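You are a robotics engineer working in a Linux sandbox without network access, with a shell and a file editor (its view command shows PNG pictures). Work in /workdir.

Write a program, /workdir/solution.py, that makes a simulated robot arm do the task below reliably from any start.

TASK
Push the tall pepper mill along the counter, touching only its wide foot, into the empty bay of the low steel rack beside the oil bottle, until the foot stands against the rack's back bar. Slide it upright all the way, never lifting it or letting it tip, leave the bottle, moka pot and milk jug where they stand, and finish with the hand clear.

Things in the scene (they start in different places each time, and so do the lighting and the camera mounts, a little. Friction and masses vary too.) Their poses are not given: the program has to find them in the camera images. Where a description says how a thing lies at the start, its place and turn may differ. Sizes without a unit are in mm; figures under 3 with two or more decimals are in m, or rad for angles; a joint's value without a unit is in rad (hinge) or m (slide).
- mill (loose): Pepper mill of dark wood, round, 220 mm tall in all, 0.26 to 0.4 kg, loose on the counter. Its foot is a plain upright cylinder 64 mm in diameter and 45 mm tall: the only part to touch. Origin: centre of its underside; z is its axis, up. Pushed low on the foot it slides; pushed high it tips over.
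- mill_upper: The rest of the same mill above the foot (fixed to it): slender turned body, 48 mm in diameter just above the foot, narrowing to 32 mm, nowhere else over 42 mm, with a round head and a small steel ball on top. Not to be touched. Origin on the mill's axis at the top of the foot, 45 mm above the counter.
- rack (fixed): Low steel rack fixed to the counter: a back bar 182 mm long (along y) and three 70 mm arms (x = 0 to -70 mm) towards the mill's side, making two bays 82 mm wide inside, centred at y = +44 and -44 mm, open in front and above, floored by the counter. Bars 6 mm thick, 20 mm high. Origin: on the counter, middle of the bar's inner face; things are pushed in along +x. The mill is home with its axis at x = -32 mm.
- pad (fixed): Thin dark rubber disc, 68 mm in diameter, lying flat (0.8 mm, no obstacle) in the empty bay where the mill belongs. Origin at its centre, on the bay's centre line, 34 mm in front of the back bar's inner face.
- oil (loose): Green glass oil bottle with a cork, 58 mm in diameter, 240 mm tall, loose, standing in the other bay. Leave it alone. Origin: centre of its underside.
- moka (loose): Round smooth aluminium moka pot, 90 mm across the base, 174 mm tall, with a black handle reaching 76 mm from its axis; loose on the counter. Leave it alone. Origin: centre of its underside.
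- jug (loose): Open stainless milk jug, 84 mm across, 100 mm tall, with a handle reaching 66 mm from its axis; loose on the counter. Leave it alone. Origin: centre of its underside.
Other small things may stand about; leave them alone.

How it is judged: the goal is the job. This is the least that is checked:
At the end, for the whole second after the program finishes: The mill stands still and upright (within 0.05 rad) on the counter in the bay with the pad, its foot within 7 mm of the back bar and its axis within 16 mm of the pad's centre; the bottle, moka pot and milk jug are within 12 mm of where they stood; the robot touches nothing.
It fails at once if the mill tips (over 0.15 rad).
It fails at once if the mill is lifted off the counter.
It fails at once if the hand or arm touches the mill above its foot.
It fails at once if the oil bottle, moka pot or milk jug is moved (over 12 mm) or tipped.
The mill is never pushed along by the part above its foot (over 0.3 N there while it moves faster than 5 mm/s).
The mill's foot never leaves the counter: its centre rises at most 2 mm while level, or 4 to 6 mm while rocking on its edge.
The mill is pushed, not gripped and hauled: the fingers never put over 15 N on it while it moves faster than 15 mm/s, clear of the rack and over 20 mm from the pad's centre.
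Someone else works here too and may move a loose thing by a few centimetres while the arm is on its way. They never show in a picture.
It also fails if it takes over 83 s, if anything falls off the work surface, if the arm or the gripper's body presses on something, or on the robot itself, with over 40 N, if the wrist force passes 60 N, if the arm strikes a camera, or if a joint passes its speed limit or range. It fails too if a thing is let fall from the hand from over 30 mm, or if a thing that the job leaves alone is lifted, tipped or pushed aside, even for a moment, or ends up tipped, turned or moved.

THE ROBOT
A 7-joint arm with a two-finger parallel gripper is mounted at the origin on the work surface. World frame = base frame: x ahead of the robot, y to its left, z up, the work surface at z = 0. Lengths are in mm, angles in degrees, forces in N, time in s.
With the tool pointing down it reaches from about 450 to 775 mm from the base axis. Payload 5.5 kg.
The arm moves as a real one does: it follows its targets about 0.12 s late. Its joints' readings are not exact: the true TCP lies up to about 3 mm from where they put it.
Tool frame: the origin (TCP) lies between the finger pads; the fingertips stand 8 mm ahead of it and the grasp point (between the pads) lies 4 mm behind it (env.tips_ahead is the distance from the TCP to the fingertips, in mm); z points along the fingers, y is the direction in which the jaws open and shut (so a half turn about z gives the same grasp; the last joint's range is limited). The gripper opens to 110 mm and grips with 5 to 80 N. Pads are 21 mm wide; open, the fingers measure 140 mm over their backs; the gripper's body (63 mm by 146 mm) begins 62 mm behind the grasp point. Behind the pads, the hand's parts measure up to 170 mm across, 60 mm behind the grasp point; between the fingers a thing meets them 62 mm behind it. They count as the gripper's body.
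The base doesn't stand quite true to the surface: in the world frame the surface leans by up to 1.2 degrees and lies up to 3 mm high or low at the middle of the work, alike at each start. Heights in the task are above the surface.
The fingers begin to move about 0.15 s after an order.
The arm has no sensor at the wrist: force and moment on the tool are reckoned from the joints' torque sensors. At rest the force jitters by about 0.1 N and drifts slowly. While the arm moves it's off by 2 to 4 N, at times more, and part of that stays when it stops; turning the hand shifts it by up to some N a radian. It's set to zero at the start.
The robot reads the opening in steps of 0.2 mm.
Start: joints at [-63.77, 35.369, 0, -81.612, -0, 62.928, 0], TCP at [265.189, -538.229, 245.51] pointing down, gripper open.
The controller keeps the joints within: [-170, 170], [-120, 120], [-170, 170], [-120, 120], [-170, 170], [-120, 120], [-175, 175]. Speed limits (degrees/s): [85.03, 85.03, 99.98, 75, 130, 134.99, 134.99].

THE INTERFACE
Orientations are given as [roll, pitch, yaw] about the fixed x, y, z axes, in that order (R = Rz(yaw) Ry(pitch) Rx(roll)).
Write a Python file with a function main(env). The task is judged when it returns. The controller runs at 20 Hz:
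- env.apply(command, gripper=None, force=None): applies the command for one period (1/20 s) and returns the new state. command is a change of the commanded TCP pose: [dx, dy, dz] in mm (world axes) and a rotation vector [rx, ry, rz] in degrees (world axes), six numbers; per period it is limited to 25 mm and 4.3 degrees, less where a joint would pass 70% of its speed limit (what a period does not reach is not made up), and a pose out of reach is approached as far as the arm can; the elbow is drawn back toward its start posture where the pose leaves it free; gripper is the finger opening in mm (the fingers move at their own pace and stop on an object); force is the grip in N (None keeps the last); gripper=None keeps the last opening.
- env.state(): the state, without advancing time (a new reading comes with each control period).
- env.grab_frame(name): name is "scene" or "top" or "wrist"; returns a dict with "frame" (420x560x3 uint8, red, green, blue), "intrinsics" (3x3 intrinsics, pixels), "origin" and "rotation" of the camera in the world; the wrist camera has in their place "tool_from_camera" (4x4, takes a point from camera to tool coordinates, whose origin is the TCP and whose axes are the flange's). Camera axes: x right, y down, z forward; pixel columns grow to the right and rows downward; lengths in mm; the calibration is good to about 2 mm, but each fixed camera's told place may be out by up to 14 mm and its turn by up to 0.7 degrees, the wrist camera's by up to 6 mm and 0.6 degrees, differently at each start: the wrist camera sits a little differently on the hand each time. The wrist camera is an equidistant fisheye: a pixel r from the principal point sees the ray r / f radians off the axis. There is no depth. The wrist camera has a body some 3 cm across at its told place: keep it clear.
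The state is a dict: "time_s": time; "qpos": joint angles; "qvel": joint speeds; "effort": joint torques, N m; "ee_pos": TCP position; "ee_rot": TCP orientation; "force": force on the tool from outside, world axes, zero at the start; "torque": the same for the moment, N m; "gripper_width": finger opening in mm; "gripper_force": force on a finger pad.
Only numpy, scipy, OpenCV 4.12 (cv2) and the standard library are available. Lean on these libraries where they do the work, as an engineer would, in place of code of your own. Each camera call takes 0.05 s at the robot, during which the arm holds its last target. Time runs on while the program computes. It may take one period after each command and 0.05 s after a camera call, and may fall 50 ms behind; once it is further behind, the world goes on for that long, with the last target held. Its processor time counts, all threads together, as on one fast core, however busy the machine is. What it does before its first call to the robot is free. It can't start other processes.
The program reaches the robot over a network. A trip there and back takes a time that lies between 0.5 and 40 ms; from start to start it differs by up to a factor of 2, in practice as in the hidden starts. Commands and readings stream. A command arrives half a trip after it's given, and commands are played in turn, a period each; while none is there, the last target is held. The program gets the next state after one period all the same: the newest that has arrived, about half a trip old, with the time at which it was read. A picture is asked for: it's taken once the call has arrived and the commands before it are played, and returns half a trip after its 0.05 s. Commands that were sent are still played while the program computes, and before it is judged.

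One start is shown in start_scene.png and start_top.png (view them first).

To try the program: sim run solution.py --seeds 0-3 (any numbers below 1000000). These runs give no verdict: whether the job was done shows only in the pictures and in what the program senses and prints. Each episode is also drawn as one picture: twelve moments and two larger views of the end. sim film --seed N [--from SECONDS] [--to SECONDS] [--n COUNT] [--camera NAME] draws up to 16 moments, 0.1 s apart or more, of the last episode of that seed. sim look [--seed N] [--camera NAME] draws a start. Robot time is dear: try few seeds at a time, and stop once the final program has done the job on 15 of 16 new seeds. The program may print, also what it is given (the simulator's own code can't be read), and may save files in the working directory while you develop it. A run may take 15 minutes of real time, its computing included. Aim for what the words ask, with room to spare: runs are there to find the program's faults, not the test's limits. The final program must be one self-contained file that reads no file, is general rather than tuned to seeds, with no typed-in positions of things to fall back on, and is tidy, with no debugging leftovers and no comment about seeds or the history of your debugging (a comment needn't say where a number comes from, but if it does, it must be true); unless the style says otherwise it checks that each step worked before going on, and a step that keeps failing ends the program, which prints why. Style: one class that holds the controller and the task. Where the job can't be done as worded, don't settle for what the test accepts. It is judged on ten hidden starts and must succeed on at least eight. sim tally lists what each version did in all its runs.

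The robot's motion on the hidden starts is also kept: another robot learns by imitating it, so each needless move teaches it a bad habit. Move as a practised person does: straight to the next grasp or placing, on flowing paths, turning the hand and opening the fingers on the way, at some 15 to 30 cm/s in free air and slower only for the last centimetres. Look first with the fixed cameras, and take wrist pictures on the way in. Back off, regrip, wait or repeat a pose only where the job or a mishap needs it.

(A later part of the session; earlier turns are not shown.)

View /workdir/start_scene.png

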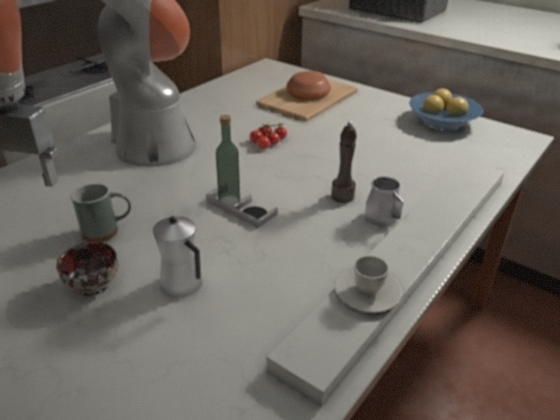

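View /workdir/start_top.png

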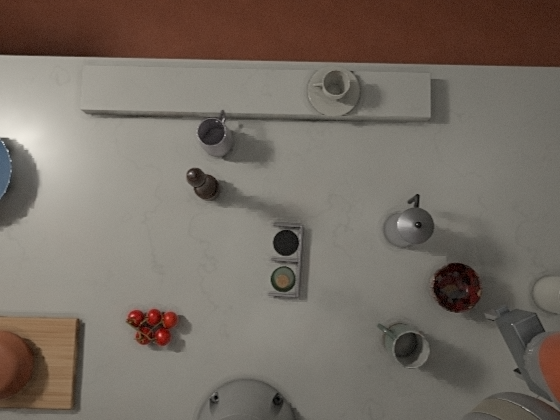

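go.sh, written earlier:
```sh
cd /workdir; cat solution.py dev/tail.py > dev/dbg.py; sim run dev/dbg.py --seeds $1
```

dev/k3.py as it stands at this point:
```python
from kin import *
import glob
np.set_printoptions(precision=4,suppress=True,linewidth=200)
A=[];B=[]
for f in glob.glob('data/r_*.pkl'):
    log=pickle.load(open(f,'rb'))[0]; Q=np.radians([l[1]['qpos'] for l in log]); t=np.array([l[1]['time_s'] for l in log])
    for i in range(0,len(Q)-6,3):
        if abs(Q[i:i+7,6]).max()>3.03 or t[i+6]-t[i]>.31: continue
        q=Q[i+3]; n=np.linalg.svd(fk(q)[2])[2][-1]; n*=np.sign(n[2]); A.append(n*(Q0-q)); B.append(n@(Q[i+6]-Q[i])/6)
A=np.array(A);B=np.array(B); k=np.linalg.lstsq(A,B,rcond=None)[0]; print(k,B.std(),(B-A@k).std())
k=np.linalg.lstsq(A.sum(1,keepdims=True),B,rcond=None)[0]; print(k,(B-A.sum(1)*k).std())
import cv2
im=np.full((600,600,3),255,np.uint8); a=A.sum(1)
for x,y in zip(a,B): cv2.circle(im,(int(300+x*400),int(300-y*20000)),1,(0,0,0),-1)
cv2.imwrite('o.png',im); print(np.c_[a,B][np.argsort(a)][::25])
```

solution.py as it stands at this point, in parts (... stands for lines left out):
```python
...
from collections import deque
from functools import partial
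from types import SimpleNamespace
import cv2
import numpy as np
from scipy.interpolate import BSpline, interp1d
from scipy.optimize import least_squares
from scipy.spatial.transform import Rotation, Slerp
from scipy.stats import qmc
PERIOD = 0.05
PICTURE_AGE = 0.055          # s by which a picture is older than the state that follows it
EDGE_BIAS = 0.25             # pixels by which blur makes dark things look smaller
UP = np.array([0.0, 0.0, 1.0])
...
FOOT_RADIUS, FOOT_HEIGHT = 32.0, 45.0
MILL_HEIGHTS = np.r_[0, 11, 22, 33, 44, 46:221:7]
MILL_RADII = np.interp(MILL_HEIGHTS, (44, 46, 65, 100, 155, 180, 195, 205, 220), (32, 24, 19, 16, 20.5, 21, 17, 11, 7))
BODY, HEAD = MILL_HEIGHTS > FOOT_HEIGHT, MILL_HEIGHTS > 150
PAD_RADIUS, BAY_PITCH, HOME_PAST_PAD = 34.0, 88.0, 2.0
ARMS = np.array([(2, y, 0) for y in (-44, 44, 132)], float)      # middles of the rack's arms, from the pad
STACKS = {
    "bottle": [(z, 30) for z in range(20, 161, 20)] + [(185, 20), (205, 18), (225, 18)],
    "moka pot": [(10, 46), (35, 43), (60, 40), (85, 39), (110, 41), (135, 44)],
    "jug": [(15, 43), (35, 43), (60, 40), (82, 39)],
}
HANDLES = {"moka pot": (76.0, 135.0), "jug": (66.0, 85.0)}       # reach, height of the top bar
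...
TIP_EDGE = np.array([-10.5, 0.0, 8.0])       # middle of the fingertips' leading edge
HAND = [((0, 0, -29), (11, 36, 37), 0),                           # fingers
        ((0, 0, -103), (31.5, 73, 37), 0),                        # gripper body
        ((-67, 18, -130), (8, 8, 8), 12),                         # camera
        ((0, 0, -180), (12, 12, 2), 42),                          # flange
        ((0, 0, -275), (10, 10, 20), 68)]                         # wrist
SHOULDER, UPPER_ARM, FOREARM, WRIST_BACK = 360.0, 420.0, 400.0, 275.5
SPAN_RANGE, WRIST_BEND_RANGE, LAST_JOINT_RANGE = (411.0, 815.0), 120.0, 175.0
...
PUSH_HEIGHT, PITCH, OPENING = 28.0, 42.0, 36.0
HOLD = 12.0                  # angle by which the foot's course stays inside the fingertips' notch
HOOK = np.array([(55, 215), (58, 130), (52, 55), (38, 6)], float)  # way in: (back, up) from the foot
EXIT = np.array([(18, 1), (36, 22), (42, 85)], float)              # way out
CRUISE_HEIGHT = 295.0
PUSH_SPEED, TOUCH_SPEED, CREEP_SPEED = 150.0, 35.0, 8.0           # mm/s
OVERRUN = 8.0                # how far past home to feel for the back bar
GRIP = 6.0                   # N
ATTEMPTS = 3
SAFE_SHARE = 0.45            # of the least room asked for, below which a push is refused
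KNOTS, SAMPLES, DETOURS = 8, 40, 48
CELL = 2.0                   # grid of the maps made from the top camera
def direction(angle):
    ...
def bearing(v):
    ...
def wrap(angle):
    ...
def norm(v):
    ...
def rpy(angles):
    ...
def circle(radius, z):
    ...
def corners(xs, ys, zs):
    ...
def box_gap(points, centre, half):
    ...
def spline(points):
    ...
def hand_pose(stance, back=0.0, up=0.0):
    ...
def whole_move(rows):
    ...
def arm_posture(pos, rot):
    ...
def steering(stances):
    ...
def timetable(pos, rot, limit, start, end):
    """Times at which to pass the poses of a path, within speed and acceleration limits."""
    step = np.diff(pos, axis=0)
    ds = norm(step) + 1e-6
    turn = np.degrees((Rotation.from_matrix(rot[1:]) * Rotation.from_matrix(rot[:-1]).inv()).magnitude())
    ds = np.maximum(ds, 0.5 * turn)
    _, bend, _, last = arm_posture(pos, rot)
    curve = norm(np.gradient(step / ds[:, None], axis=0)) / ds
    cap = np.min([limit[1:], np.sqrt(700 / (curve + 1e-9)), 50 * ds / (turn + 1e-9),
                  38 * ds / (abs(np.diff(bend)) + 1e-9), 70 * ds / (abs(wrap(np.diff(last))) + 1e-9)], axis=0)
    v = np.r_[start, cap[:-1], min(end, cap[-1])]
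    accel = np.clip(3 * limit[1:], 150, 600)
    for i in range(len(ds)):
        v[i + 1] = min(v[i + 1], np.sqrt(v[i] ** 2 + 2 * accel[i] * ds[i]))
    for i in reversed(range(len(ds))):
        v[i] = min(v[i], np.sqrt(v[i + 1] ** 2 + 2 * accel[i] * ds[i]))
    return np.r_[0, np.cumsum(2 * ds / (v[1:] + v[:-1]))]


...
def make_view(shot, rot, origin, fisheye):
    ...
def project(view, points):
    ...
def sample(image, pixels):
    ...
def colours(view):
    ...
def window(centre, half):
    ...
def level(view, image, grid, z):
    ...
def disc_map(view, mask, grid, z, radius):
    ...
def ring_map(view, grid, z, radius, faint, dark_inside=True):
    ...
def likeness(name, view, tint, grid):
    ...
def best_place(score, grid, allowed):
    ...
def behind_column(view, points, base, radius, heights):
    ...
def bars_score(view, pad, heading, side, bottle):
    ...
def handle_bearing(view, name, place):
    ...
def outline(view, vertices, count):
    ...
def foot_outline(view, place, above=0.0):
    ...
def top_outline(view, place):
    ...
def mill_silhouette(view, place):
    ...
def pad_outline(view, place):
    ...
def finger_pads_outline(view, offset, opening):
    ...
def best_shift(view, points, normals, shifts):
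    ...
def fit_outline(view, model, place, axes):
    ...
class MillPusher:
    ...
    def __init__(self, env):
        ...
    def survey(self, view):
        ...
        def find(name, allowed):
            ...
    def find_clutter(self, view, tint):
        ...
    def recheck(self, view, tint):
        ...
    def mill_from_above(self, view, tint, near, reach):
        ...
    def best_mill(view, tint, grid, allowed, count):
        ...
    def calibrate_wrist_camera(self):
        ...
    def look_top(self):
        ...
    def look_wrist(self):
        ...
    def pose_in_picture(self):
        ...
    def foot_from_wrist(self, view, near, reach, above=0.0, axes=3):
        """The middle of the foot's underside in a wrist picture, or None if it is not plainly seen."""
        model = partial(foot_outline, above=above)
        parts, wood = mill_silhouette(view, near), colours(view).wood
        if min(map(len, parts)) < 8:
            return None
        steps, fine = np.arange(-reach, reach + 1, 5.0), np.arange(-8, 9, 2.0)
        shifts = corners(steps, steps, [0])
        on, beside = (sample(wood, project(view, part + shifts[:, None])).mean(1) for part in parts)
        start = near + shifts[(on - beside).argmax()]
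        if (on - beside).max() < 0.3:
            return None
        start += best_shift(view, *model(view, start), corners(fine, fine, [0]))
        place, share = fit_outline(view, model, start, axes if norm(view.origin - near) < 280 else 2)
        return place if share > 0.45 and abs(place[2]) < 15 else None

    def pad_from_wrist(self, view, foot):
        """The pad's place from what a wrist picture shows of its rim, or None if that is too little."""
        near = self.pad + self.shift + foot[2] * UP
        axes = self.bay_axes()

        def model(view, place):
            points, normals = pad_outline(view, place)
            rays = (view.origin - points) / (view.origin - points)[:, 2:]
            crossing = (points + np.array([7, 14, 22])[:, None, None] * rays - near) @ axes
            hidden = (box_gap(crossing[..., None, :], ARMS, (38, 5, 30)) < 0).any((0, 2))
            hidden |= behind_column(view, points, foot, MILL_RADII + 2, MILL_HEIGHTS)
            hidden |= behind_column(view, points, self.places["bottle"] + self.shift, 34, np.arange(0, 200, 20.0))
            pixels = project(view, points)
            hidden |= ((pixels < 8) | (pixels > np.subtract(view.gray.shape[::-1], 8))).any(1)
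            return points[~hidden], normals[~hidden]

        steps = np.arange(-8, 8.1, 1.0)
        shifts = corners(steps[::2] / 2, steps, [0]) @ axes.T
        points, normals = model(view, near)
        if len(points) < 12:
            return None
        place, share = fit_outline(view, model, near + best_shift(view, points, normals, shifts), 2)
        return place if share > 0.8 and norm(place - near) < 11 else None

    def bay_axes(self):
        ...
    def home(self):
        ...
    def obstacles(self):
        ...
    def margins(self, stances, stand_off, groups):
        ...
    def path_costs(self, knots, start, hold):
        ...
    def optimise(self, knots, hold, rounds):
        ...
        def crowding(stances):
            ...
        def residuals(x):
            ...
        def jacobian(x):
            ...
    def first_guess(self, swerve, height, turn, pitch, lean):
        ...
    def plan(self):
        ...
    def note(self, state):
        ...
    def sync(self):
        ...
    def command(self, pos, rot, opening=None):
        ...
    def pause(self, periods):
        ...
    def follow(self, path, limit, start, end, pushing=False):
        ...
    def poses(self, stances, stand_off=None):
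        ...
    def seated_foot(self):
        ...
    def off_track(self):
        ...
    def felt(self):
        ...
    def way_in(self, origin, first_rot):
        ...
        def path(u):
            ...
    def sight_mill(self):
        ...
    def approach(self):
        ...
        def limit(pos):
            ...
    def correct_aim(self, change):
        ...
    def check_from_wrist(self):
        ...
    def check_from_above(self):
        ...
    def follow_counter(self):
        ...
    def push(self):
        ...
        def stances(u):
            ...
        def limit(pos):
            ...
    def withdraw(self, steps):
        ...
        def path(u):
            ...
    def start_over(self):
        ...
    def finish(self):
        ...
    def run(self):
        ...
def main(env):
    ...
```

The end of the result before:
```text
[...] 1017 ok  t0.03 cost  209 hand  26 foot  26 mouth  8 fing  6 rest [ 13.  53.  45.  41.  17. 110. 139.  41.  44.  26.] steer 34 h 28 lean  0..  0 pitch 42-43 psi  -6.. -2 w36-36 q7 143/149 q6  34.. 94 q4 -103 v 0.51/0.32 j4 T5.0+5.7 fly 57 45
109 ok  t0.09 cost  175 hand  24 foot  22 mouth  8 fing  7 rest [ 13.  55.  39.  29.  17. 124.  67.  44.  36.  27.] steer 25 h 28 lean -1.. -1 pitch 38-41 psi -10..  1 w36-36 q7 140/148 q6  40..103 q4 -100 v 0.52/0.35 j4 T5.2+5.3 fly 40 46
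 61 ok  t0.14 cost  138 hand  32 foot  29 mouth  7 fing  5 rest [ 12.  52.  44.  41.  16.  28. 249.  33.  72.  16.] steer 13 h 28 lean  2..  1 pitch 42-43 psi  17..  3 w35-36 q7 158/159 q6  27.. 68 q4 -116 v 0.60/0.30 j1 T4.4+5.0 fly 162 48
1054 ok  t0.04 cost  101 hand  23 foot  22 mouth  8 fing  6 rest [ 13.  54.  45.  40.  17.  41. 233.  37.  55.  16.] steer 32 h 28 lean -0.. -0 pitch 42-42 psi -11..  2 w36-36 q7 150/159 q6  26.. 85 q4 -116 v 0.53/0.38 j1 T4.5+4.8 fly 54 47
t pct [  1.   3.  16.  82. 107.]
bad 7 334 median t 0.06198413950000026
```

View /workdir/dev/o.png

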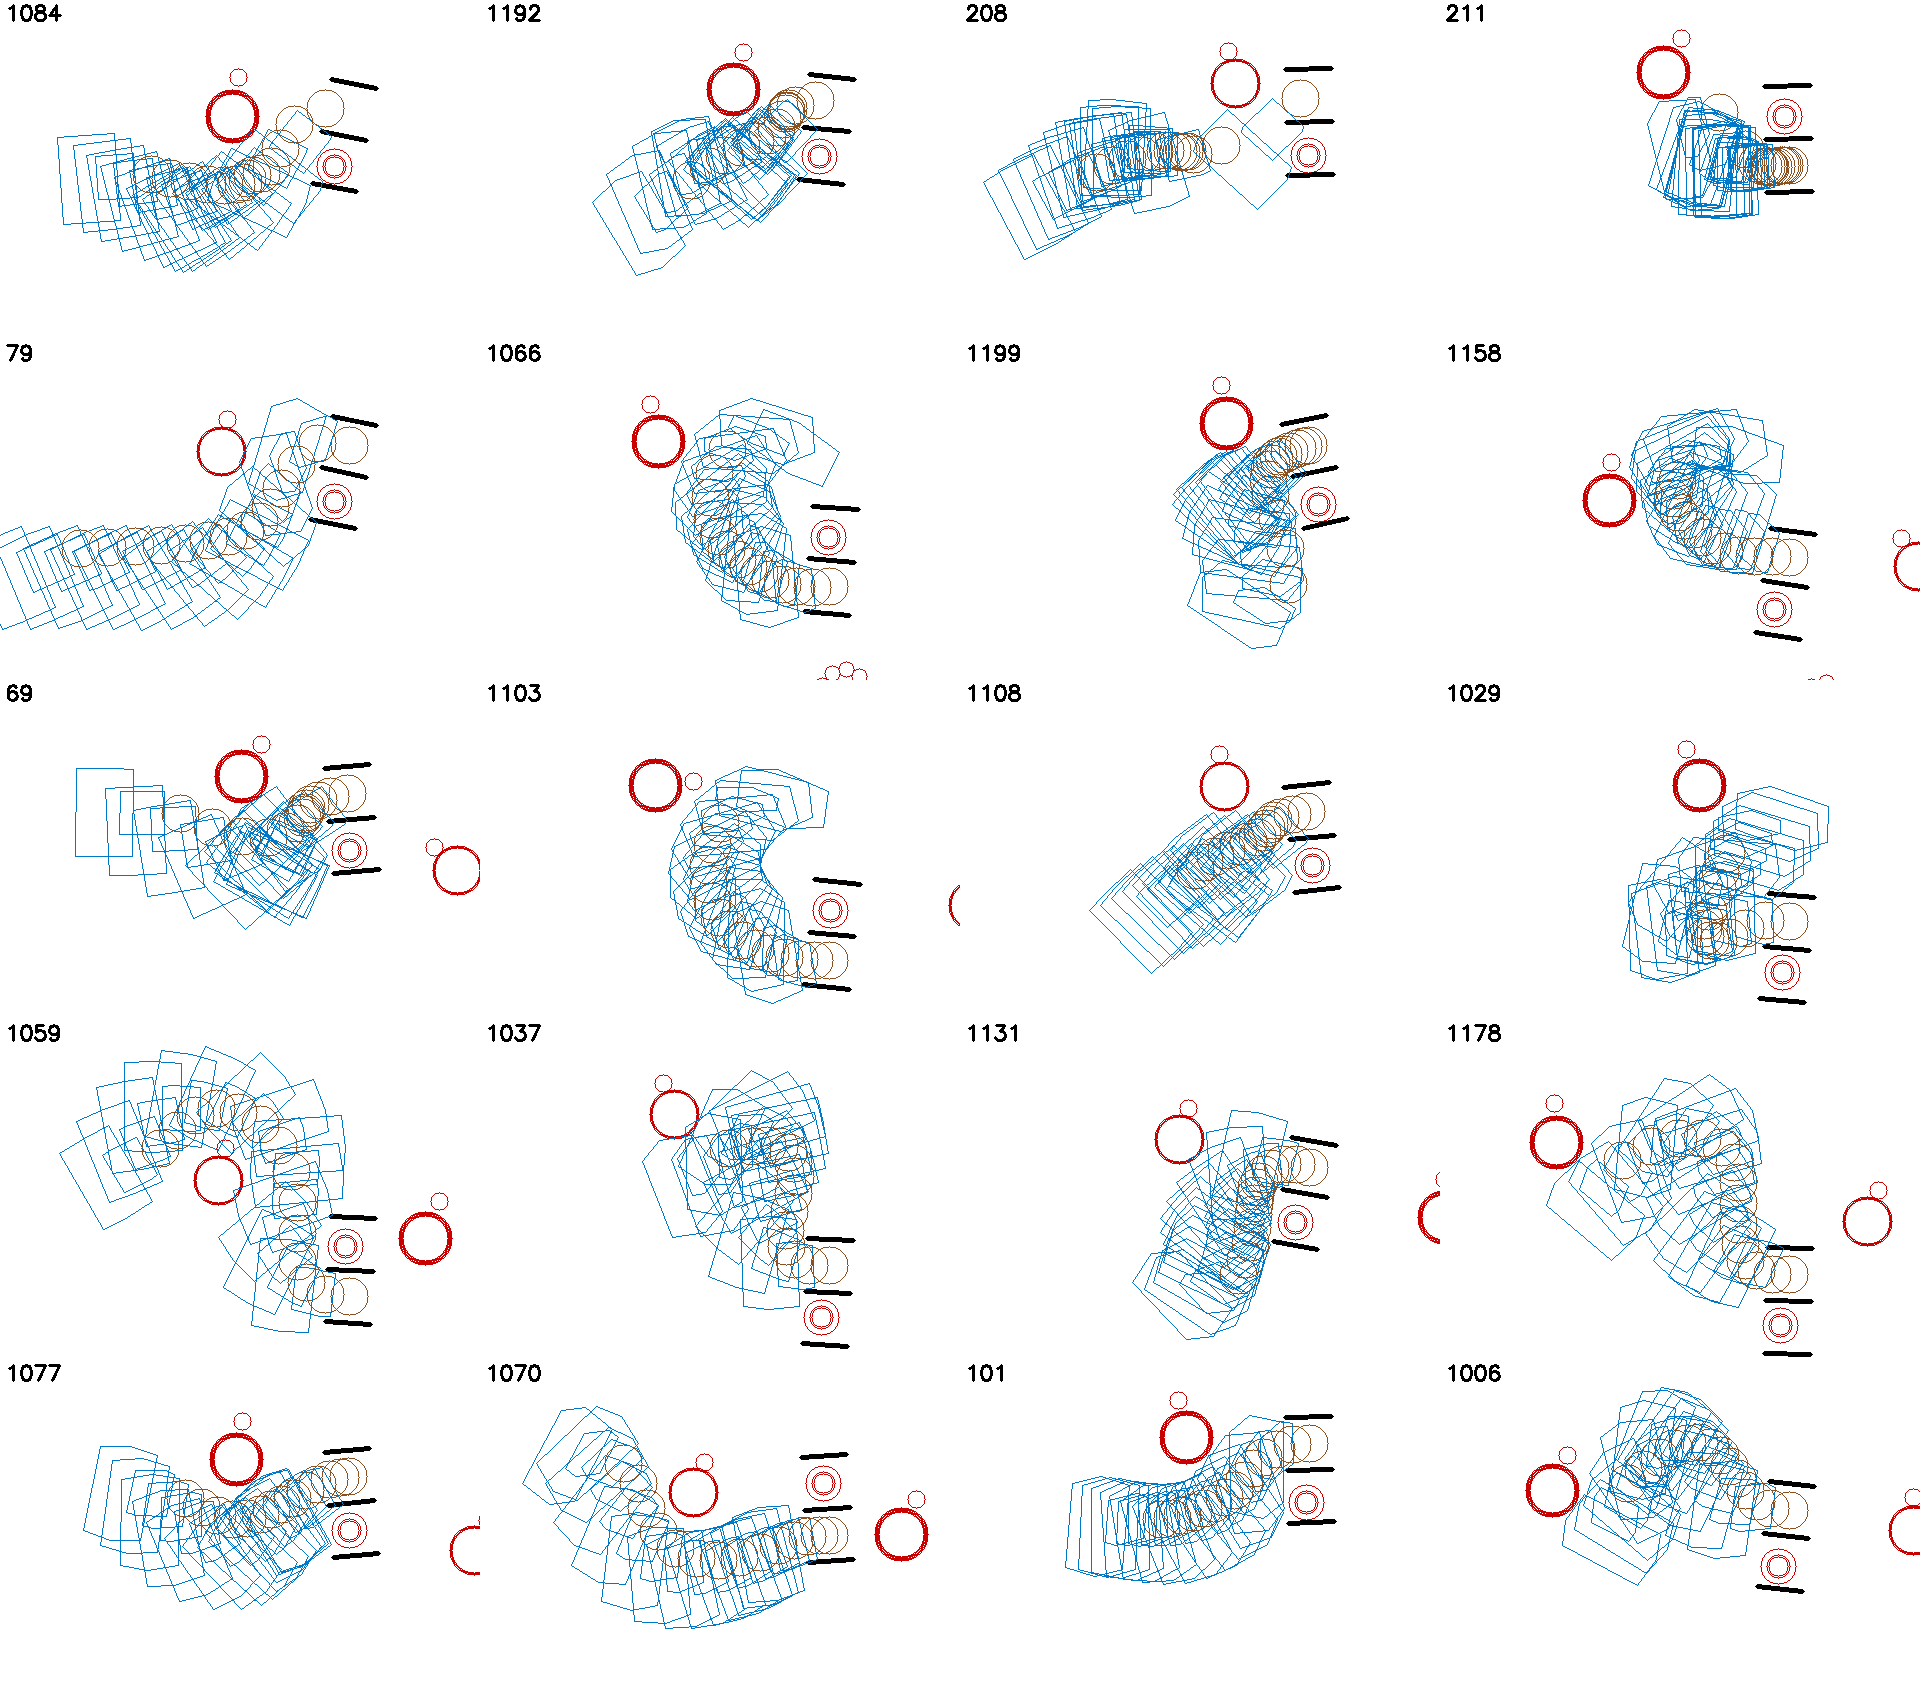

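```bash
cd /workdir && python3 - <<'E'
s=open('solution.py').read()
def rep(a,b):
    global s
    assert s.count(a)==1,(s.count(a),a)
    s=s.replace(a,b)
rep('''    _, bend, _, last = arm_posture(pos, rot)
''','''    _, bend, wrist_bend, last = arm_posture(pos, rot)
    ease = np.clip(wrist_bend[1:] / 36, 0.3, 1)      # a nearly straight wrist has to spin to turn the hand
''')
rep('''    cap = np.min([limit[1:], np.sqrt(700 / (curve + 1e-9)), 50 * ds / (turn + 1e-9),
''','''    cap = np.min([limit[1:], np.sqrt(700 / (curve + 1e-9)), 300 * ease ** 1.5, 50 * ease * ds / (turn + 1e-9),
''')
open('solution.py','w').write(s)
E
cd dev; OMP_NUM_THREADS=1 python3 pl.py | grep -v "^      pad" | sed 's/cost.*q7/ q7/' | grep -E '!!!|bad'; cd ..; sh dev/go.sh 1029,1131,69,1081
```

```text
1084 BAD t7.16  q7 147/170 q6 -30.. 88 q4 -112 v 0.51/1.01 j2 T5.0+6.0 fly 48 49 !!!
1192 BAD t7.37  q7 180/170 q6 -17.. 64 q4 -103 v 0.57/2.55 j3 T4.9+5.5 fly 55 50 !!!
1066 BAD t9.19  q7 171/168 q6  50..104 q4 -102 v 0.47/0.52 j4 T5.4+6.3 fly 14 56 !!!
1199 BAD t10.24  q7 168/166 q6  13.. 67 q4 -119 v 0.55/0.73 j5 T4.2+5.3 fly 112 42 !!!
1158 ok  t7.95  q7 170/168 q6  63..105 q4 -82 v 0.55/0.51 j4 T5.2+6.0 fly 84 56 !!!
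 69 ok  t6.49  q7 136/166 q6 -35..103 q4 -112 v 0.52/0.82 j6 T5.2+6.8 fly 39 46 !!!
1103 ok  t5.98  q7 170/167 q6  44..106 q4 -112 v 0.48/0.45 j4 T5.2+5.8 fly 62 56 !!!
1108 ok  t5.14  q7 181/164 q6  20.. 65 q4 -109 v 0.59/1.57 j5 T4.8+4.9 fly 41 48 !!!
1029 ok  t4.54  q7 170/168 q6  54..104 q4 -97 v 0.48/0.51 j4 T5.0+7.0 fly 7 58 !!!
1131 ok  t4.60  q7 155/148 q6   7.. 69 q4 -118 v 0.57/1.55 j7 T4.1+5.3 fly 69 42 !!!
1109 ok  t0.08  q7 158/160 q6  -1.. 64 q4 -113 v 0.58/0.65 j1 T4.8+6.0 fly 106 49 !!!
1182 ok  t0.06  q7 151/160 q6  -5.. 64 q4 -103 v 0.60/0.73 j3 T4.8+4.8 fly 49 51 !!!
bad 7 334 median t 0.06033816750000032
seed 1029: ran (24.17 s, 15.68 s of it while the program computed)
  peaks (forces smoothed over 0.04 s; joint_speed as a share of its limit): {'wrist_N': 5.56, 'joint_speed': 0.48}; upsets: ['mill was moved 17 mm at 9.7 s']
  printed:
    plan 5.44s pad [ 490.5 -109.9] hd -96.9 mill [-112.6  100.8] {'bot': [-5.0, -88.0], 'mok': [-170.0, 205.0], 'jug': [252.0, 129.0]} room 7 [  31.6 -201.6   21.    46.1   18.8] [ 31.6 -87.3  37.6  16.9  35.4]
     9.82  sight True [594.1  31.6   0. ] shift [-4.3 25.6] z210 True 0.10s
    10.36  sight True [594.6  31.6  -1.2] shift [-3.8 25.5] z112 True 0.04s
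      wrist: foot not seen
    11.03  sight False [594.6  31.6  -1.2] shift [-3.8 25.5] z38 True 0.11s
    11.03 approach -> the wrist camera does not see the foot
    Mishap: the wrist camera does not see the foot.
    13.22 start_over -> None
    Stopped the hand has no room to push the mill into the bay without touching something
    END rel [-128.1   93.1] gfmax 0.0 q7 173 q6 63..105 q4 -82 drift [ 0.  0. -0.]
    tag 490_109
seed 1131: ran (28.23 s, 11.31 s of it while the program computed)
  peaks (forces smoothed over 0.04 s; joint_speed as a share of its limit): {'wrist_N': 4.85, 'joint_speed': 0.66}
  printed:
    plan 3.38s pad [ 629.1 -110.9] hd -100.2 mill [ -82.8 -197. ] {'bot': [-1.0, -91.0], 'mok': [240.0, -41.0], 'jug': [-218.0, 10.0]} room 7 [ 30.8 -43.7  29.3  23.5  36.4] [  30.9 -100.7   35.9   -1.8   35.2]
     6.62  sight True [460.7  -8.6   0. ] shift [ 10.8 -14.3] z205 True 0.11s
     7.17  sight True [460.7  -9.7   0. ] shift [ 10.8 -15.4] z107 True 0.04s
     7.74  sight True [460.7 -11.6  -2.9] shift [ 10.8 -17.2] z41 True 0.05s
     8.34 approach -> None
     8.90  seat None [-0.7 -0.5] floor -2.9 -2.2 gf 0.24 [ 10.8 -17.2] False [ -76.  -171.8] 0.03s
     9.51  aim None [ 10.1 -15.6] left [-75.3 -94.2] 0.03s
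      wrist: pad not seen
    10.08  aim None [ 10.8 -15.3] left [-78.9 -41.8] 0.04s
    10.08  seat None [-0.4 -1.1] floor -2.2 -3.7 gf 0.28 [ 10.8 -15.3] False [-78.9 -41.8] 0.06s
    10.48 push -> the arm does not follow its path
    Mishap: the arm does not follow its path.
    12.65 start_over -> None
    plan 7.72s pad [ 629.1 -110.9] hd -100.2 mill [-61.9 -22.4] {'bot': [-1.0, -91.0], 'mok': [240.0, -41.0], 'jug': [-218.0, 10.0]} room 10 [ 31.1 -56.5  35.6 -13.6  36.1] [  31.1 -104.1   34.9  -12.3   35.3]
    21.05  sight True [629.9 -58.4  -2.7] shift [ 11.9 -12.5] z199 True 0.08s
    21.62  sight True [629.4 -59.6  -2.7] shift [ 11.4 -13.7] z101 True 0.04s
    22.18  sight True [629.6 -60.9  -4.5] shift [ 11.5 -15.1] z36 True 0.05s
    22.73 approach -> None
    23.80  seat None [ 0.8 -1.1] floor -4.5 -5.2 gf 0.25 [ 13.2 -16.1] True [-27.9  -0. ] 0.02s
    25.65 push -> None
    26.82 finish -> None
    The mill stands in its bay, against the back bar.
    END rel [2.  0.4] gfmax 2.4 q7 145 q6 -0..68 q4 -118 drift [-0.1  0.1  0.2]
    tag 629_110
seed 69: ran (18.24 s, 4.08 s of it while the program computed)
  peaks (forces smoothed over 0.04 s; joint_speed as a share of its limit): {'wrist_N': 5.45, 'joint_speed': 0.6}; upsets: ['mill was moved 24 mm at 6.8 s']
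  printed:
    plan 3.28s pad [ 673.4 -176.3] hd -84.9 mill [-280.8   -3.5] {'bot': [-6.0, -89.0], 'mok': [-173.0, 48.0], 'jug': [172.0, -141.0]} room 6 [ 37.2 -92.7  53.7   2.1  36.2] [ 37.2 -54.3  66.1   9.5  34.8]
      wrist: foot not seen
     7.89  sight False [668.7 105.9   0. ] shift [0. 0.] z200 True 0.11s
     8.51  sight True [669.4 110.4   0. ] shift [0.7 4.4] z99 True 0.11s
     9.16  sight True [669.1 108.3  -2.9] shift [0.3 2.3] z43 True 0.04s
     9.71 approach -> None
    10.22  seat None [ 0.  -0.6] floor -2.9 -2.2 gf 0.23 [0.3 2.3] False [-262.7    9. ] 0.02s
    11.48  aim None [2.  3.2] left [-188.7  -51.7] 0.03s
      wrist: pad not seen
    12.60  aim None [2.  3.4] left [-96.6 -35. ] 0.04s
    12.60  seat None [ 0.  -0.9] floor -2.2 -3.8 gf 0.11 [2.  3.4] False [-96.6 -35. ] 0.06s
    13.11  seat None [ 1.  -1.8] floor -3.1 -5.1 gf 0.21 [2.7 3.2] True [-59.7 -12. ] 0.02s
    15.61 push -> None
      wrist: foot not seen
    16.82 finish -> None
    The mill stands in its bay, against the back bar.
    END rel [2.5 1.1] gfmax 3.0 q7 157 q6 -1..105 q4 -103 drift [-0.1 -0.   0.1]
    tag 673_176
seed 1081: ran (12.51 s, 0.5 s of it while the program computed)
  peaks (forces smoothed over 0.04 s; joint_speed as a share of its limit): {'wrist_N': 5.67, 'joint_speed': 0.52}
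  printed:
    plan 0.04s pad [ 577.5 -182.3] hd -97.0 mill [-233.2  -35.8] {'bot': [-3.0, 89.0], 'mok': [156.0, 60.0], 'jug': [-306.0, 114.0]} room 28 [ 28.  -85.4  42.   -0.   36. ] [ 28.  -95.7  42.   -0.   35.9]
     3.79  sight True [567.6  43.8   0. ] shift [ -2.7 -10.1] z203 True 0.08s
     4.36  sight True [567.  43.   0.] shift [ -3.3 -10.8] z97 True 0.05s
     4.97  sight True [566.8  42.2  -2.9] shift [ -3.6 -11.6] z34 True 0.03s
     5.47 approach -> None
     5.99  seat None [-0.  -1.2] floor -2.9 -3.5 gf 0.21 [ -3.6 -11.6] False [-212.7  -31.2] 0.02s
     6.46  aim None [ -2.8 -11.5] left [-164.2  -21.7] 0.03s
     6.92  seat None [-0.1 -1.2] floor -3.5 -4.1 gf 0.15 [ -0.  -12.2] True [-105.9  -12.7] 0.02s
     7.44  seat None [-0.1 -1. ] floor -4.1 -4.2 gf 0.21 [ -0.1 -12.5] True [-59.2  -2.9] 0.02s
     9.84 push -> None
      wrist: foot not seen
      top: mill not seen
    Stopped the foot was felt to reach the back bar, but no camera plainly sees it there
    END rel [ 4.1 -0. ] gfmax 2.5 q7 135 q6 47..79 q4 -95 drift [-0.   0.   0.1]
    tag 577_182
seed 69 drawn, picture: /workdir/pics/film_49_69.png
seed 1029 drawn, picture: /workdir/pics/film_49_1029.png
seed 1081 drawn, picture: /workdir/pics/film_49_1081.png
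seed 1131 drawn, picture: /workdir/pics/film_49_1131.png
4 run
```

View /workdir/pics/film_49_1081.png

```bash
cd /workdir/dev && cat > wv.py <<'E'
import sys,pickle,cv2; sys.path.insert(0,'..')
import solution as S, numpy as np, fake
ims=[]
for tag,idx in [('490_109',(2,3)),('673_176',(1,-1)),('577_182',(-1,)),('629_110',(3,))]:
    log,pics,d=pickle.load(open(f'data/r_{tag}.pkl','rb')); w=[p for p in pics if p[0]=='wrist']
    ims+=[w[i][1]['frame'][...,::-1] for i in idx]
cv2.imwrite('o2.png',cv2.convertScaleAbs(np.vstack([np.hstack(ims[:3]),np.hstack(ims[3:])]),alpha=1.3))
E
python3 wv.py
```

View /workdir/dev/o2.png

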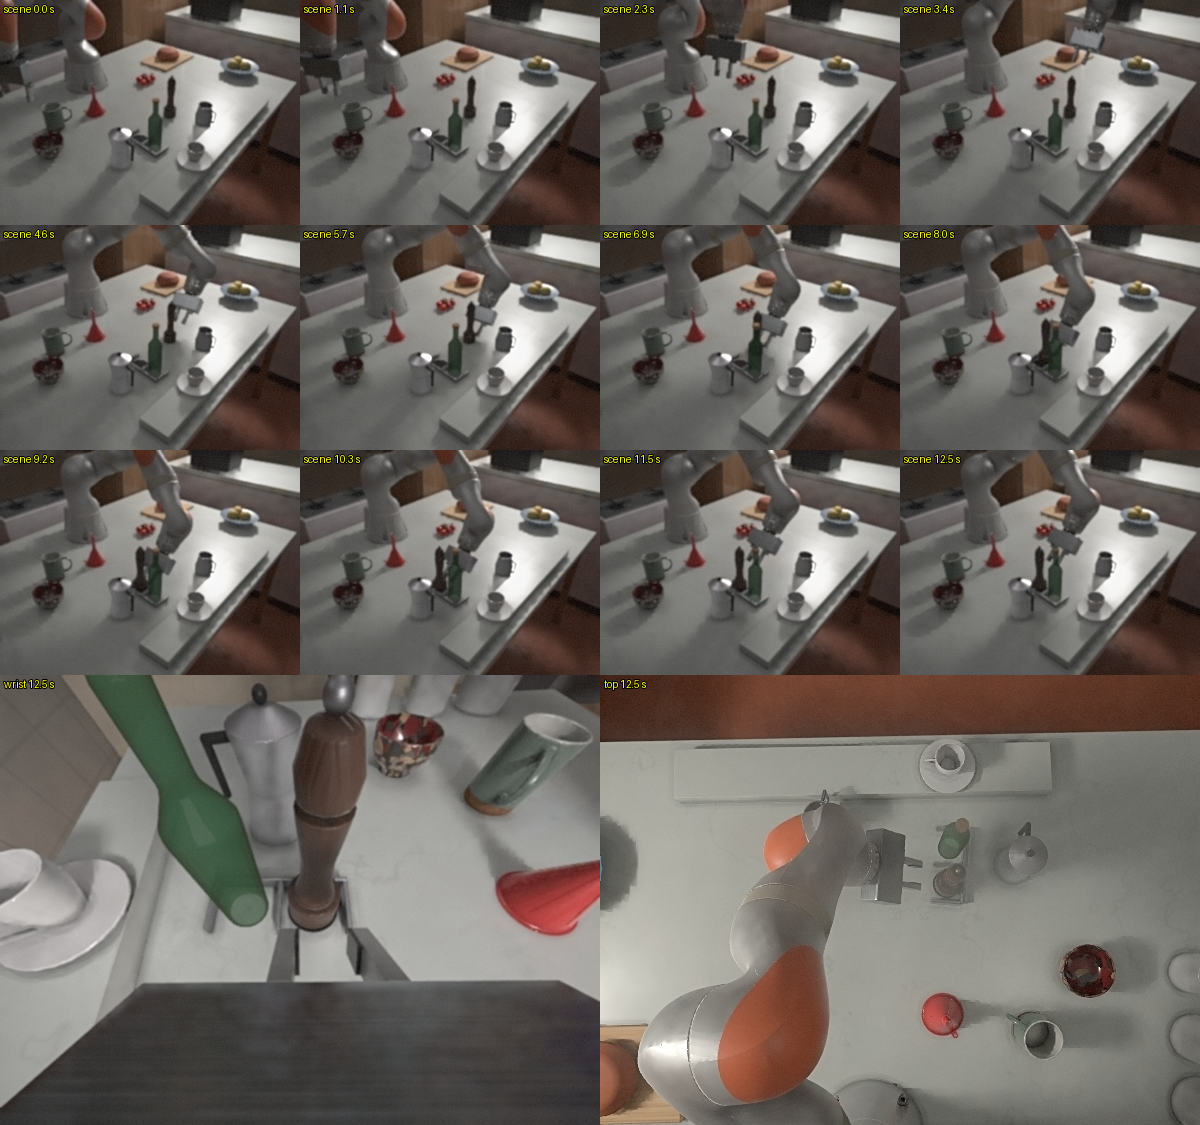

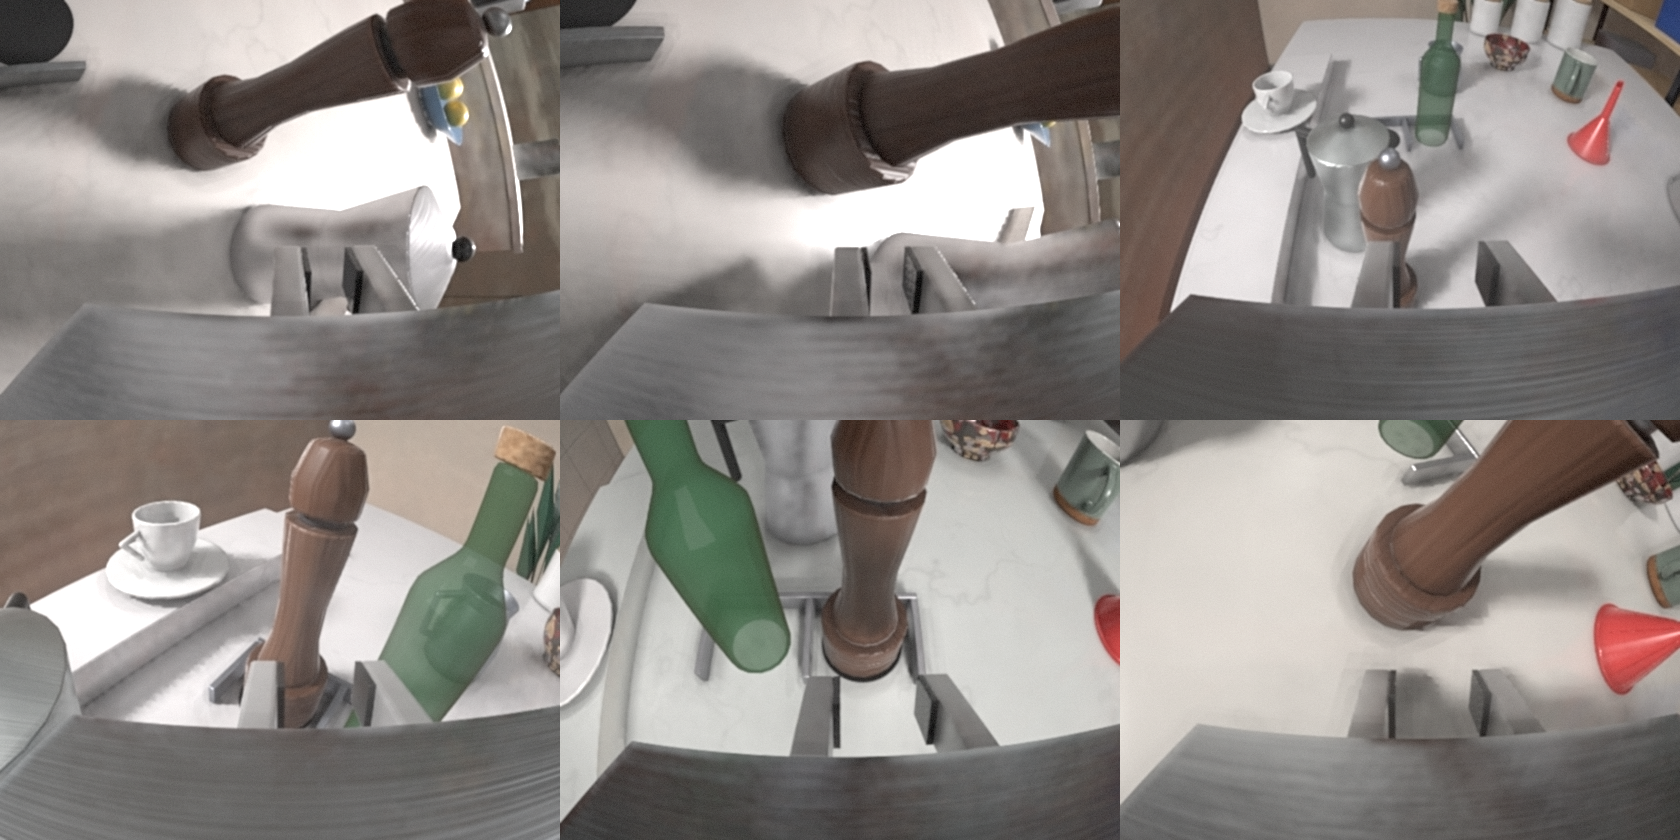

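```bash
cd /workdir/dev && cat > wd.py <<'E'
import sys,pickle,cv2,glob; sys.path.insert(0,'..')
import solution as S, numpy as np, fake
from functools import partial
np.set_printoptions(precision=1,suppress=True,linewidth=200)
ims=[]
for tag,j,near,above,axes in [('490_109',3,np.array([594.6,31.6,-1.2]),0,3),('577_182',-1,None,15,2)]:
    log,pics,d=pickle.load(open(f'data/r_{tag}.pkl','rb')); m=S.MillPusher(fake.Env()); m.__dict__.update(d)
    n,shot,st,i=[p for p in pics if p[0]=='wrist'][j]; m.history=[l[1] for l in log[i-4:i]]+[st]
    pos,rot=m.pose_in_picture(); v=S.make_view(shot,rot@m.mount[:3,:3],pos+rot@m.mount[:3,3],True)
    if near is None: near=m.home()+m.foot[2]*S.UP
    model=partial(S.foot_outline,above=above); parts,wood=S.mill_silhouette(v,near),S.colours(v).wood
    steps,fine=np.arange(-55,56,5.),np.arange(-8,9,2.); sh=S.corners(steps,steps,[0])
    on,be=(S.sample(wood,S.project(v,p+sh[:,None])).mean(1) for p in parts); s0=near+sh[(on-be).argmax()]
    s1=s0+S.best_shift(v,*model(v,s0),S.corners(fine,fine,[0])); p,q=S.fit_outline(v,model,s1,axes)
    print(tag,(on-be).max(),s0-near,s1-near,p-near,q,S.fit_outline(v,model,near,axes)[0]-near,S.fit_outline(v,model,near,axes)[1])
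    im=shot['frame'][...,::-1].copy()
    for P,c in((model(v,p)[0],(0,255,0)),(parts[0]+s0-near,(0,0,255)),(parts[1]+s0-near,(255,0,0))):
        for x in S.project(v,P): cv2.circle(im,tuple(x.round().astype(int).tolist()),1,c,-1)
    ims.append(np.hstack([im,cv2.cvtColor((wood*255).astype('u1'),cv2.COLOR_GRAY2BGR)]))
cv2.imwrite('o2.png',np.vstack(ims))
E
python3 wd.py
```

View /workdir/dev/o2.png

```text
490_109 0.7321751 [  0. -40.   0.] [ -8. -32.   0.] [ -6.9 -32.8   3.3] 0.19155770540237427 [ 0.1 -1.3  1. ] 0.8629247546195984
577_182 0.9630145 [0. 0. 0.] [-6. -6.  0.] [-5.  -4.6  0. ] 0.44754260778427124 [0.4 0.2 0. ] 0.5971331596374512
```

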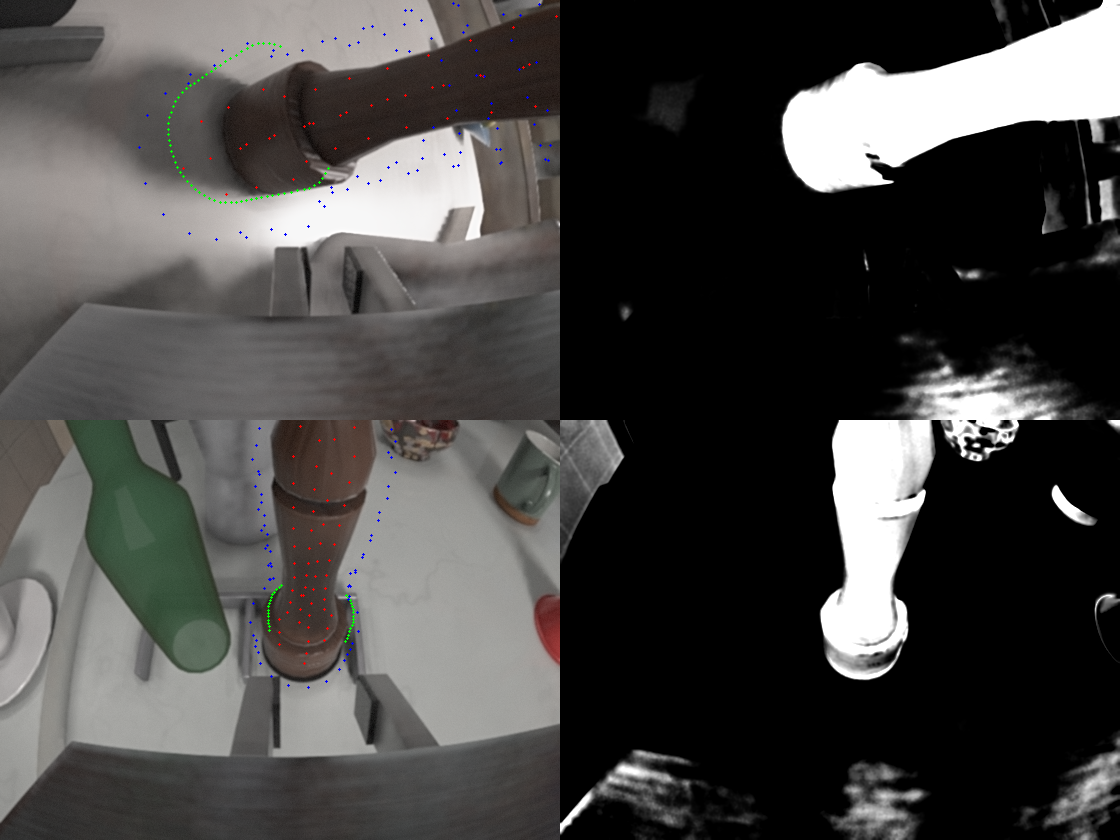

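```bash
cd /workdir && cp solution.py dev/v9.py && python3 - <<'E'
s=open('solution.py').read()
def rep(a,b):
    global s
    assert s.count(a)==1,(s.count(a),a)
    s=s.replace(a,b)
a=s.index("        steps, fine = np.arange(-reach, reach + 1, 5.0)"); b=s.index("    def pad_from_wrist")
s=s[:a]+'''
        def match(shifts):
            on, beside = (sample(wood, project(view, part + shifts[:, None])).mean(1) for part in parts)
            return on - beside

        steps, fine = np.arange(-reach, reach + 1, 5.0), np.arange(-8, 9, 2.0)
        shifts = corners(steps, steps, [0])
        rough = near + shifts[match(shifts).argmax()]
        starts = (near, rough + best_shift(view, *model(view, rough), corners(fine, fine, [0])))
        axes = axes if norm(view.origin - near) < 280 else 2
        places, shares = map(np.array, zip(*(fit_outline(view, model, start, axes) for start in starts)))
        matches = match(places - near)
        plain = (shares > 0.45) & (matches > 0.3) & (abs(places[:, 2]) < 15)
        return places[(plain * (shares + matches)).argmax()] if plain.any() else None

'''+s[b:]
open('solution.py','w').write(s)
E
cd dev; cat > wr.py <<'E'
import sys,pickle,cv2,glob,time; sys.path.insert(0,'..')
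import solution as S, v9 as O, numpy as np, fake
np.set_printoptions(precision=1,suppress=True,linewidth=200)
rng=np.random.default_rng(0); st_={}; T=[]
for f in sorted(glob.glob('data/r_*.pkl')):
    log,pics,d=pickle.load(open(f,'rb')); ms=[M.MillPusher(fake.Env()) for M in(O,S)]
    if any(l[2]=='start_over' for l in log) and '490_109' not in f: continue
    for m in ms: m.__dict__.update(d)
    ws=[p for p in pics if p[0]=='wrist'][1:]; na=0
    for n,shot,st,i in ws:
        ph=log[i-1][2]; m=ms[1]; m.history=[l[1] for l in log[i-4:i]]+[st]; m.state=st
        pos,rot=m.pose_in_picture(); v=S.make_view(shot,rot@m.mount[:3,:3],pos+rot@m.mount[:3,3],True)
        if ph=='approach':
            na+=1; ph+=str(na); true=np.r_[m.knots[0,:2],-2]; a=(55,); offs=[0,3,3,20,25,25,30,30]
        elif ph=='push': true=m.seated_foot(); a=(25,20); offs=[0,2,4,8,14]
        else: true=m.home()+m.foot[2]*S.UP; a=(30,15,2); offs=[0,2,4,10,15]
        for o in offs:
            near=true+o*S.direction(np.array(rng.uniform(0,360)))
            for j,mm in enumerate(ms):
                t=time.process_time(); r=mm.foot_from_wrist(v,near,*a); T.append(time.process_time()-t)
                e=None if r is None else S.norm((r-true)[:2]); c=st_.setdefault((ph,j),[0,0,0]); c[1 if e is None else 2 if e>7 else 0]+=1
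                if j and e is not None and e>7: print(f,ph,o,r-true)
for k in sorted(st_): print(k,'ok/none/wrong',st_[k])
print(np.mean(T[::2]),np.mean(T[1::2]))
log,pics,d=pickle.load(open('data/r_629_110.pkl','rb')); i0=[i for i,l in enumerate(log) if l[2]=='start_over'][0]
for l in log[i0-16:i0+2]:
    s=l[1]; print(np.array(s['qpos']),np.array(s['qvel'])/[.85,.85,1,.75,1.3,1.35,1.35],np.array(S.arm_posture(np.array(s['ee_pos']),S.rpy(s['ee_rot']).as_matrix()))[2:],'%.1f %.1f'%(S.norm(l[0][:3]),S.norm(l[0][3:])))
E
OMP_NUM_THREADS=1 python3 wr.py
```

```text
data/r_384_180.pkl approach1 0 [-10.6 -14.7   0. ]
data/r_384_180.pkl approach1 3 [-10.6 -14.7   0. ]
data/r_384_180.pkl approach1 3 [-10.6 -14.7   0. ]
data/r_384_180.pkl approach1 20 [-10.6 -14.7   0. ]
data/r_384_180.pkl approach1 25 [-10.6 -14.7   0. ]
data/r_384_180.pkl approach1 25 [-10.6 -14.7   0. ]
data/r_384_180.pkl approach1 30 [-10.6 -14.7   0. ]
data/r_384_180.pkl approach1 30 [-10.6 -14.7   0. ]
data/r_452_46.pkl approach1 0 [ -6.7 -15.6   0. ]
data/r_452_46.pkl approach1 3 [ -6.6 -15.5   0. ]
data/r_452_46.pkl approach1 3 [ -6.7 -15.6   0. ]
data/r_452_46.pkl approach1 20 [ -6.6 -15.5   0. ]
data/r_452_46.pkl approach1 25 [ -6.7 -15.6   0. ]
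data/r_452_46.pkl approach1 25 [ -6.8 -15.7   0. ]
data/r_452_46.pkl approach1 30 [ -6.7 -15.6   0. ]
data/r_452_46.pkl approach1 30 [ -6.7 -15.6   0. ]
data/r_513_111.pkl approach1 0 [19.2  9.8  0. ]
data/r_513_111.pkl approach1 3 [19.2  9.8  0. ]
data/r_513_111.pkl approach1 3 [19.2  9.8  0. ]
data/r_513_111.pkl approach1 20 [19.2  9.8  0. ]
data/r_513_111.pkl approach1 25 [19.2  9.8  0. ]
data/r_513_111.pkl approach1 25 [19.2  9.8  0. ]
data/r_513_111.pkl approach1 30 [19.2  9.8  0. ]
data/r_513_111.pkl approach1 30 [19.2  9.8  0. ]
data/r_588_91.pkl approach1 0 [6.9 1.6 0. ]
data/r_588_91.pkl approach1 3 [6.9 1.6 0. ]
data/r_588_91.pkl approach1 3 [6.8 1.6 0. ]
data/r_588_91.pkl approach1 25 [6.8 1.6 0. ]
data/r_588_91.pkl approach1 25 [6.9 1.6 0. ]
data/r_588_91.pkl approach1 30 [6.9 1.6 0. ]
data/r_621_103.pkl approach1 0 [-14.5  11.8   0. ]
data/r_621_103.pkl approach1 3 [-14.5  11.8   0. ]
data/r_621_103.pkl approach1 3 [-14.5  11.8   0. ]
data/r_621_103.pkl approach1 20 [-14.5  11.8   0. ]
data/r_621_103.pkl approach1 25 [-14.5  11.8   0. ]
data/r_621_103.pkl approach1 25 [-14.5  11.8   0. ]
data/r_621_103.pkl approach1 30 [-14.5  11.8   0. ]
data/r_621_103.pkl approach1 30 [-14.5  11.8   0. ]
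('approach1', 0) ok/none/wrong [56, 10, 38]
('approach1', 1) ok/none/wrong [56, 10, 38]
('approach2', 0) ok/none/wrong [104, 0, 0]
('approach2', 1) ok/none/wrong [104, 0, 0]
('approach3', 0) ok/none/wrong [103, 1, 0]
('approach3', 1) ok/none/wrong [104, 0, 0]
('finish', 0) ok/none/wrong [52, 8, 0]
('finish', 1) ok/none/wrong [53, 7, 0]
('push', 0) ok/none/wrong [175, 0, 0]
('push', 1) ok/none/wrong [175, 0, 0]
0.01145511412614257 0.013303301840950639
[  32.    51.1  -23.1 -115.1  -84.8   13.2  123.1] [ 16.   11.1 -23.6   5.3 -37.9 -16.8  44.2] [ 28.9 123.5] 7.4 1.5
[  32.7   51.6  -24.2 -114.9  -87.6   12.1  126.7] [ 15.9  12.5 -21.8   6.5 -48.7 -13.3  57.9] [ 28.7 125.1] 7.4 1.8
[  33.2   52.1  -25.1 -114.6  -90.9   11.5  130.8] [ 10.1  12.  -12.9   8.1 -52.   -4.5  64.4] [ 28.8 127.1] 6.9 2.1
[  33.5   52.6  -25.5 -114.3  -94.3   11.6  135.3] [  2.6  11.7  -1.5  11.3 -47.3   6.8  65. ] [ 29.2 129.4] 6.2 2.1
[  33.5   53.1  -25.3 -113.8  -96.8   12.3  139.3] [ -0.5  12.3   4.7  15.  -29.7  14.3  53.4] [ 29.9 132. ] 5.8 2.2
[  33.5   53.7  -25.1 -113.1  -98.    13.4  142.4] [ 1.3 13.7  4.9 18.6 -7.1 16.4 36.8] [ 30.8 134.5] 5.6 2.3
[  33.6   54.3  -24.9 -112.4  -97.7   14.5  144.3] [ 4.1 15.2  2.6 22.5 15.  15.6 19.3] [ 31.8 136.8] 5.5 2.4
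[  33.8   54.9  -24.8 -111.5  -96.1   15.5  145. ] [ 3.7 14.9  2.2 26.6 35.1 14.5  1.8] [ 32.9 138.6] 5.5 2.4
[  33.8   56.1  -24.3 -109.   -89.4   17.6  143.4] [-2.3  1.9  2.8  7.2 13.5  3.6 -6.2] [ 34.8 140.7] 5.6 2.5
[  33.5   56.2  -24.  -108.5  -87.7   18.   142.4] [-13.3   0.9  11.8  20.3  38.6   9.1 -23.6] [ 34.9 140.7] 5.3 2.5
[  32.6   56.1  -23.1 -107.6  -84.6   18.8  140.3] [-28.4  -3.   23.1  30.4  54.9  13.2 -37.8] [ 35.  140.2] 4.8 2.4
[  31.1   55.9  -21.7 -106.3  -80.8   19.7  137.4] [-40.4  -6.8  31.4  34.2  59.2  15.  -44.6] [ 34.8 139.2] 4.4 2.4
[  29.2   55.6  -20.  -105.   -77.    20.7  134.4] [-47.4  -8.9  36.   34.5  57.3  15.5 -45.7] [ 34.4 137.7] 4.2 2.4
[  27.1   55.2  -18.2 -103.8  -73.4   21.8  131.3] [-49.9  -9.   37.3  33.9  53.5  15.6 -43.5] [ 33.9 135.9] 4.0 2.3
[  25.    54.8  -16.3 -102.5  -70.1   22.8  128.5] [-49.2  -7.7  36.3  33.   49.4  15.7 -39.6] [ 33.4 133.8] 4.0 2.3
[  23.    54.5  -14.6 -101.3  -67.    23.9  126. ] [-46.4  -5.5  33.9  32.5  45.7  16.  -34.7] [ 33.1 131.8] 4.0 2.3
[  21.1   54.4  -13.  -100.1  -64.1   25.   123.8] [-37.3  -3.7  26.9  28.2  39.6  14.9 -26.5] [ 32.9 129.8] 10.0 0.0
[ 20.2  54.2 -12.  -99.4 -62.1  25.8 122.7] [-7.8 -3.8 11.3  7.4 22.9  8.  -8.9] [ 33.  128.6] 1.3 0.0
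```

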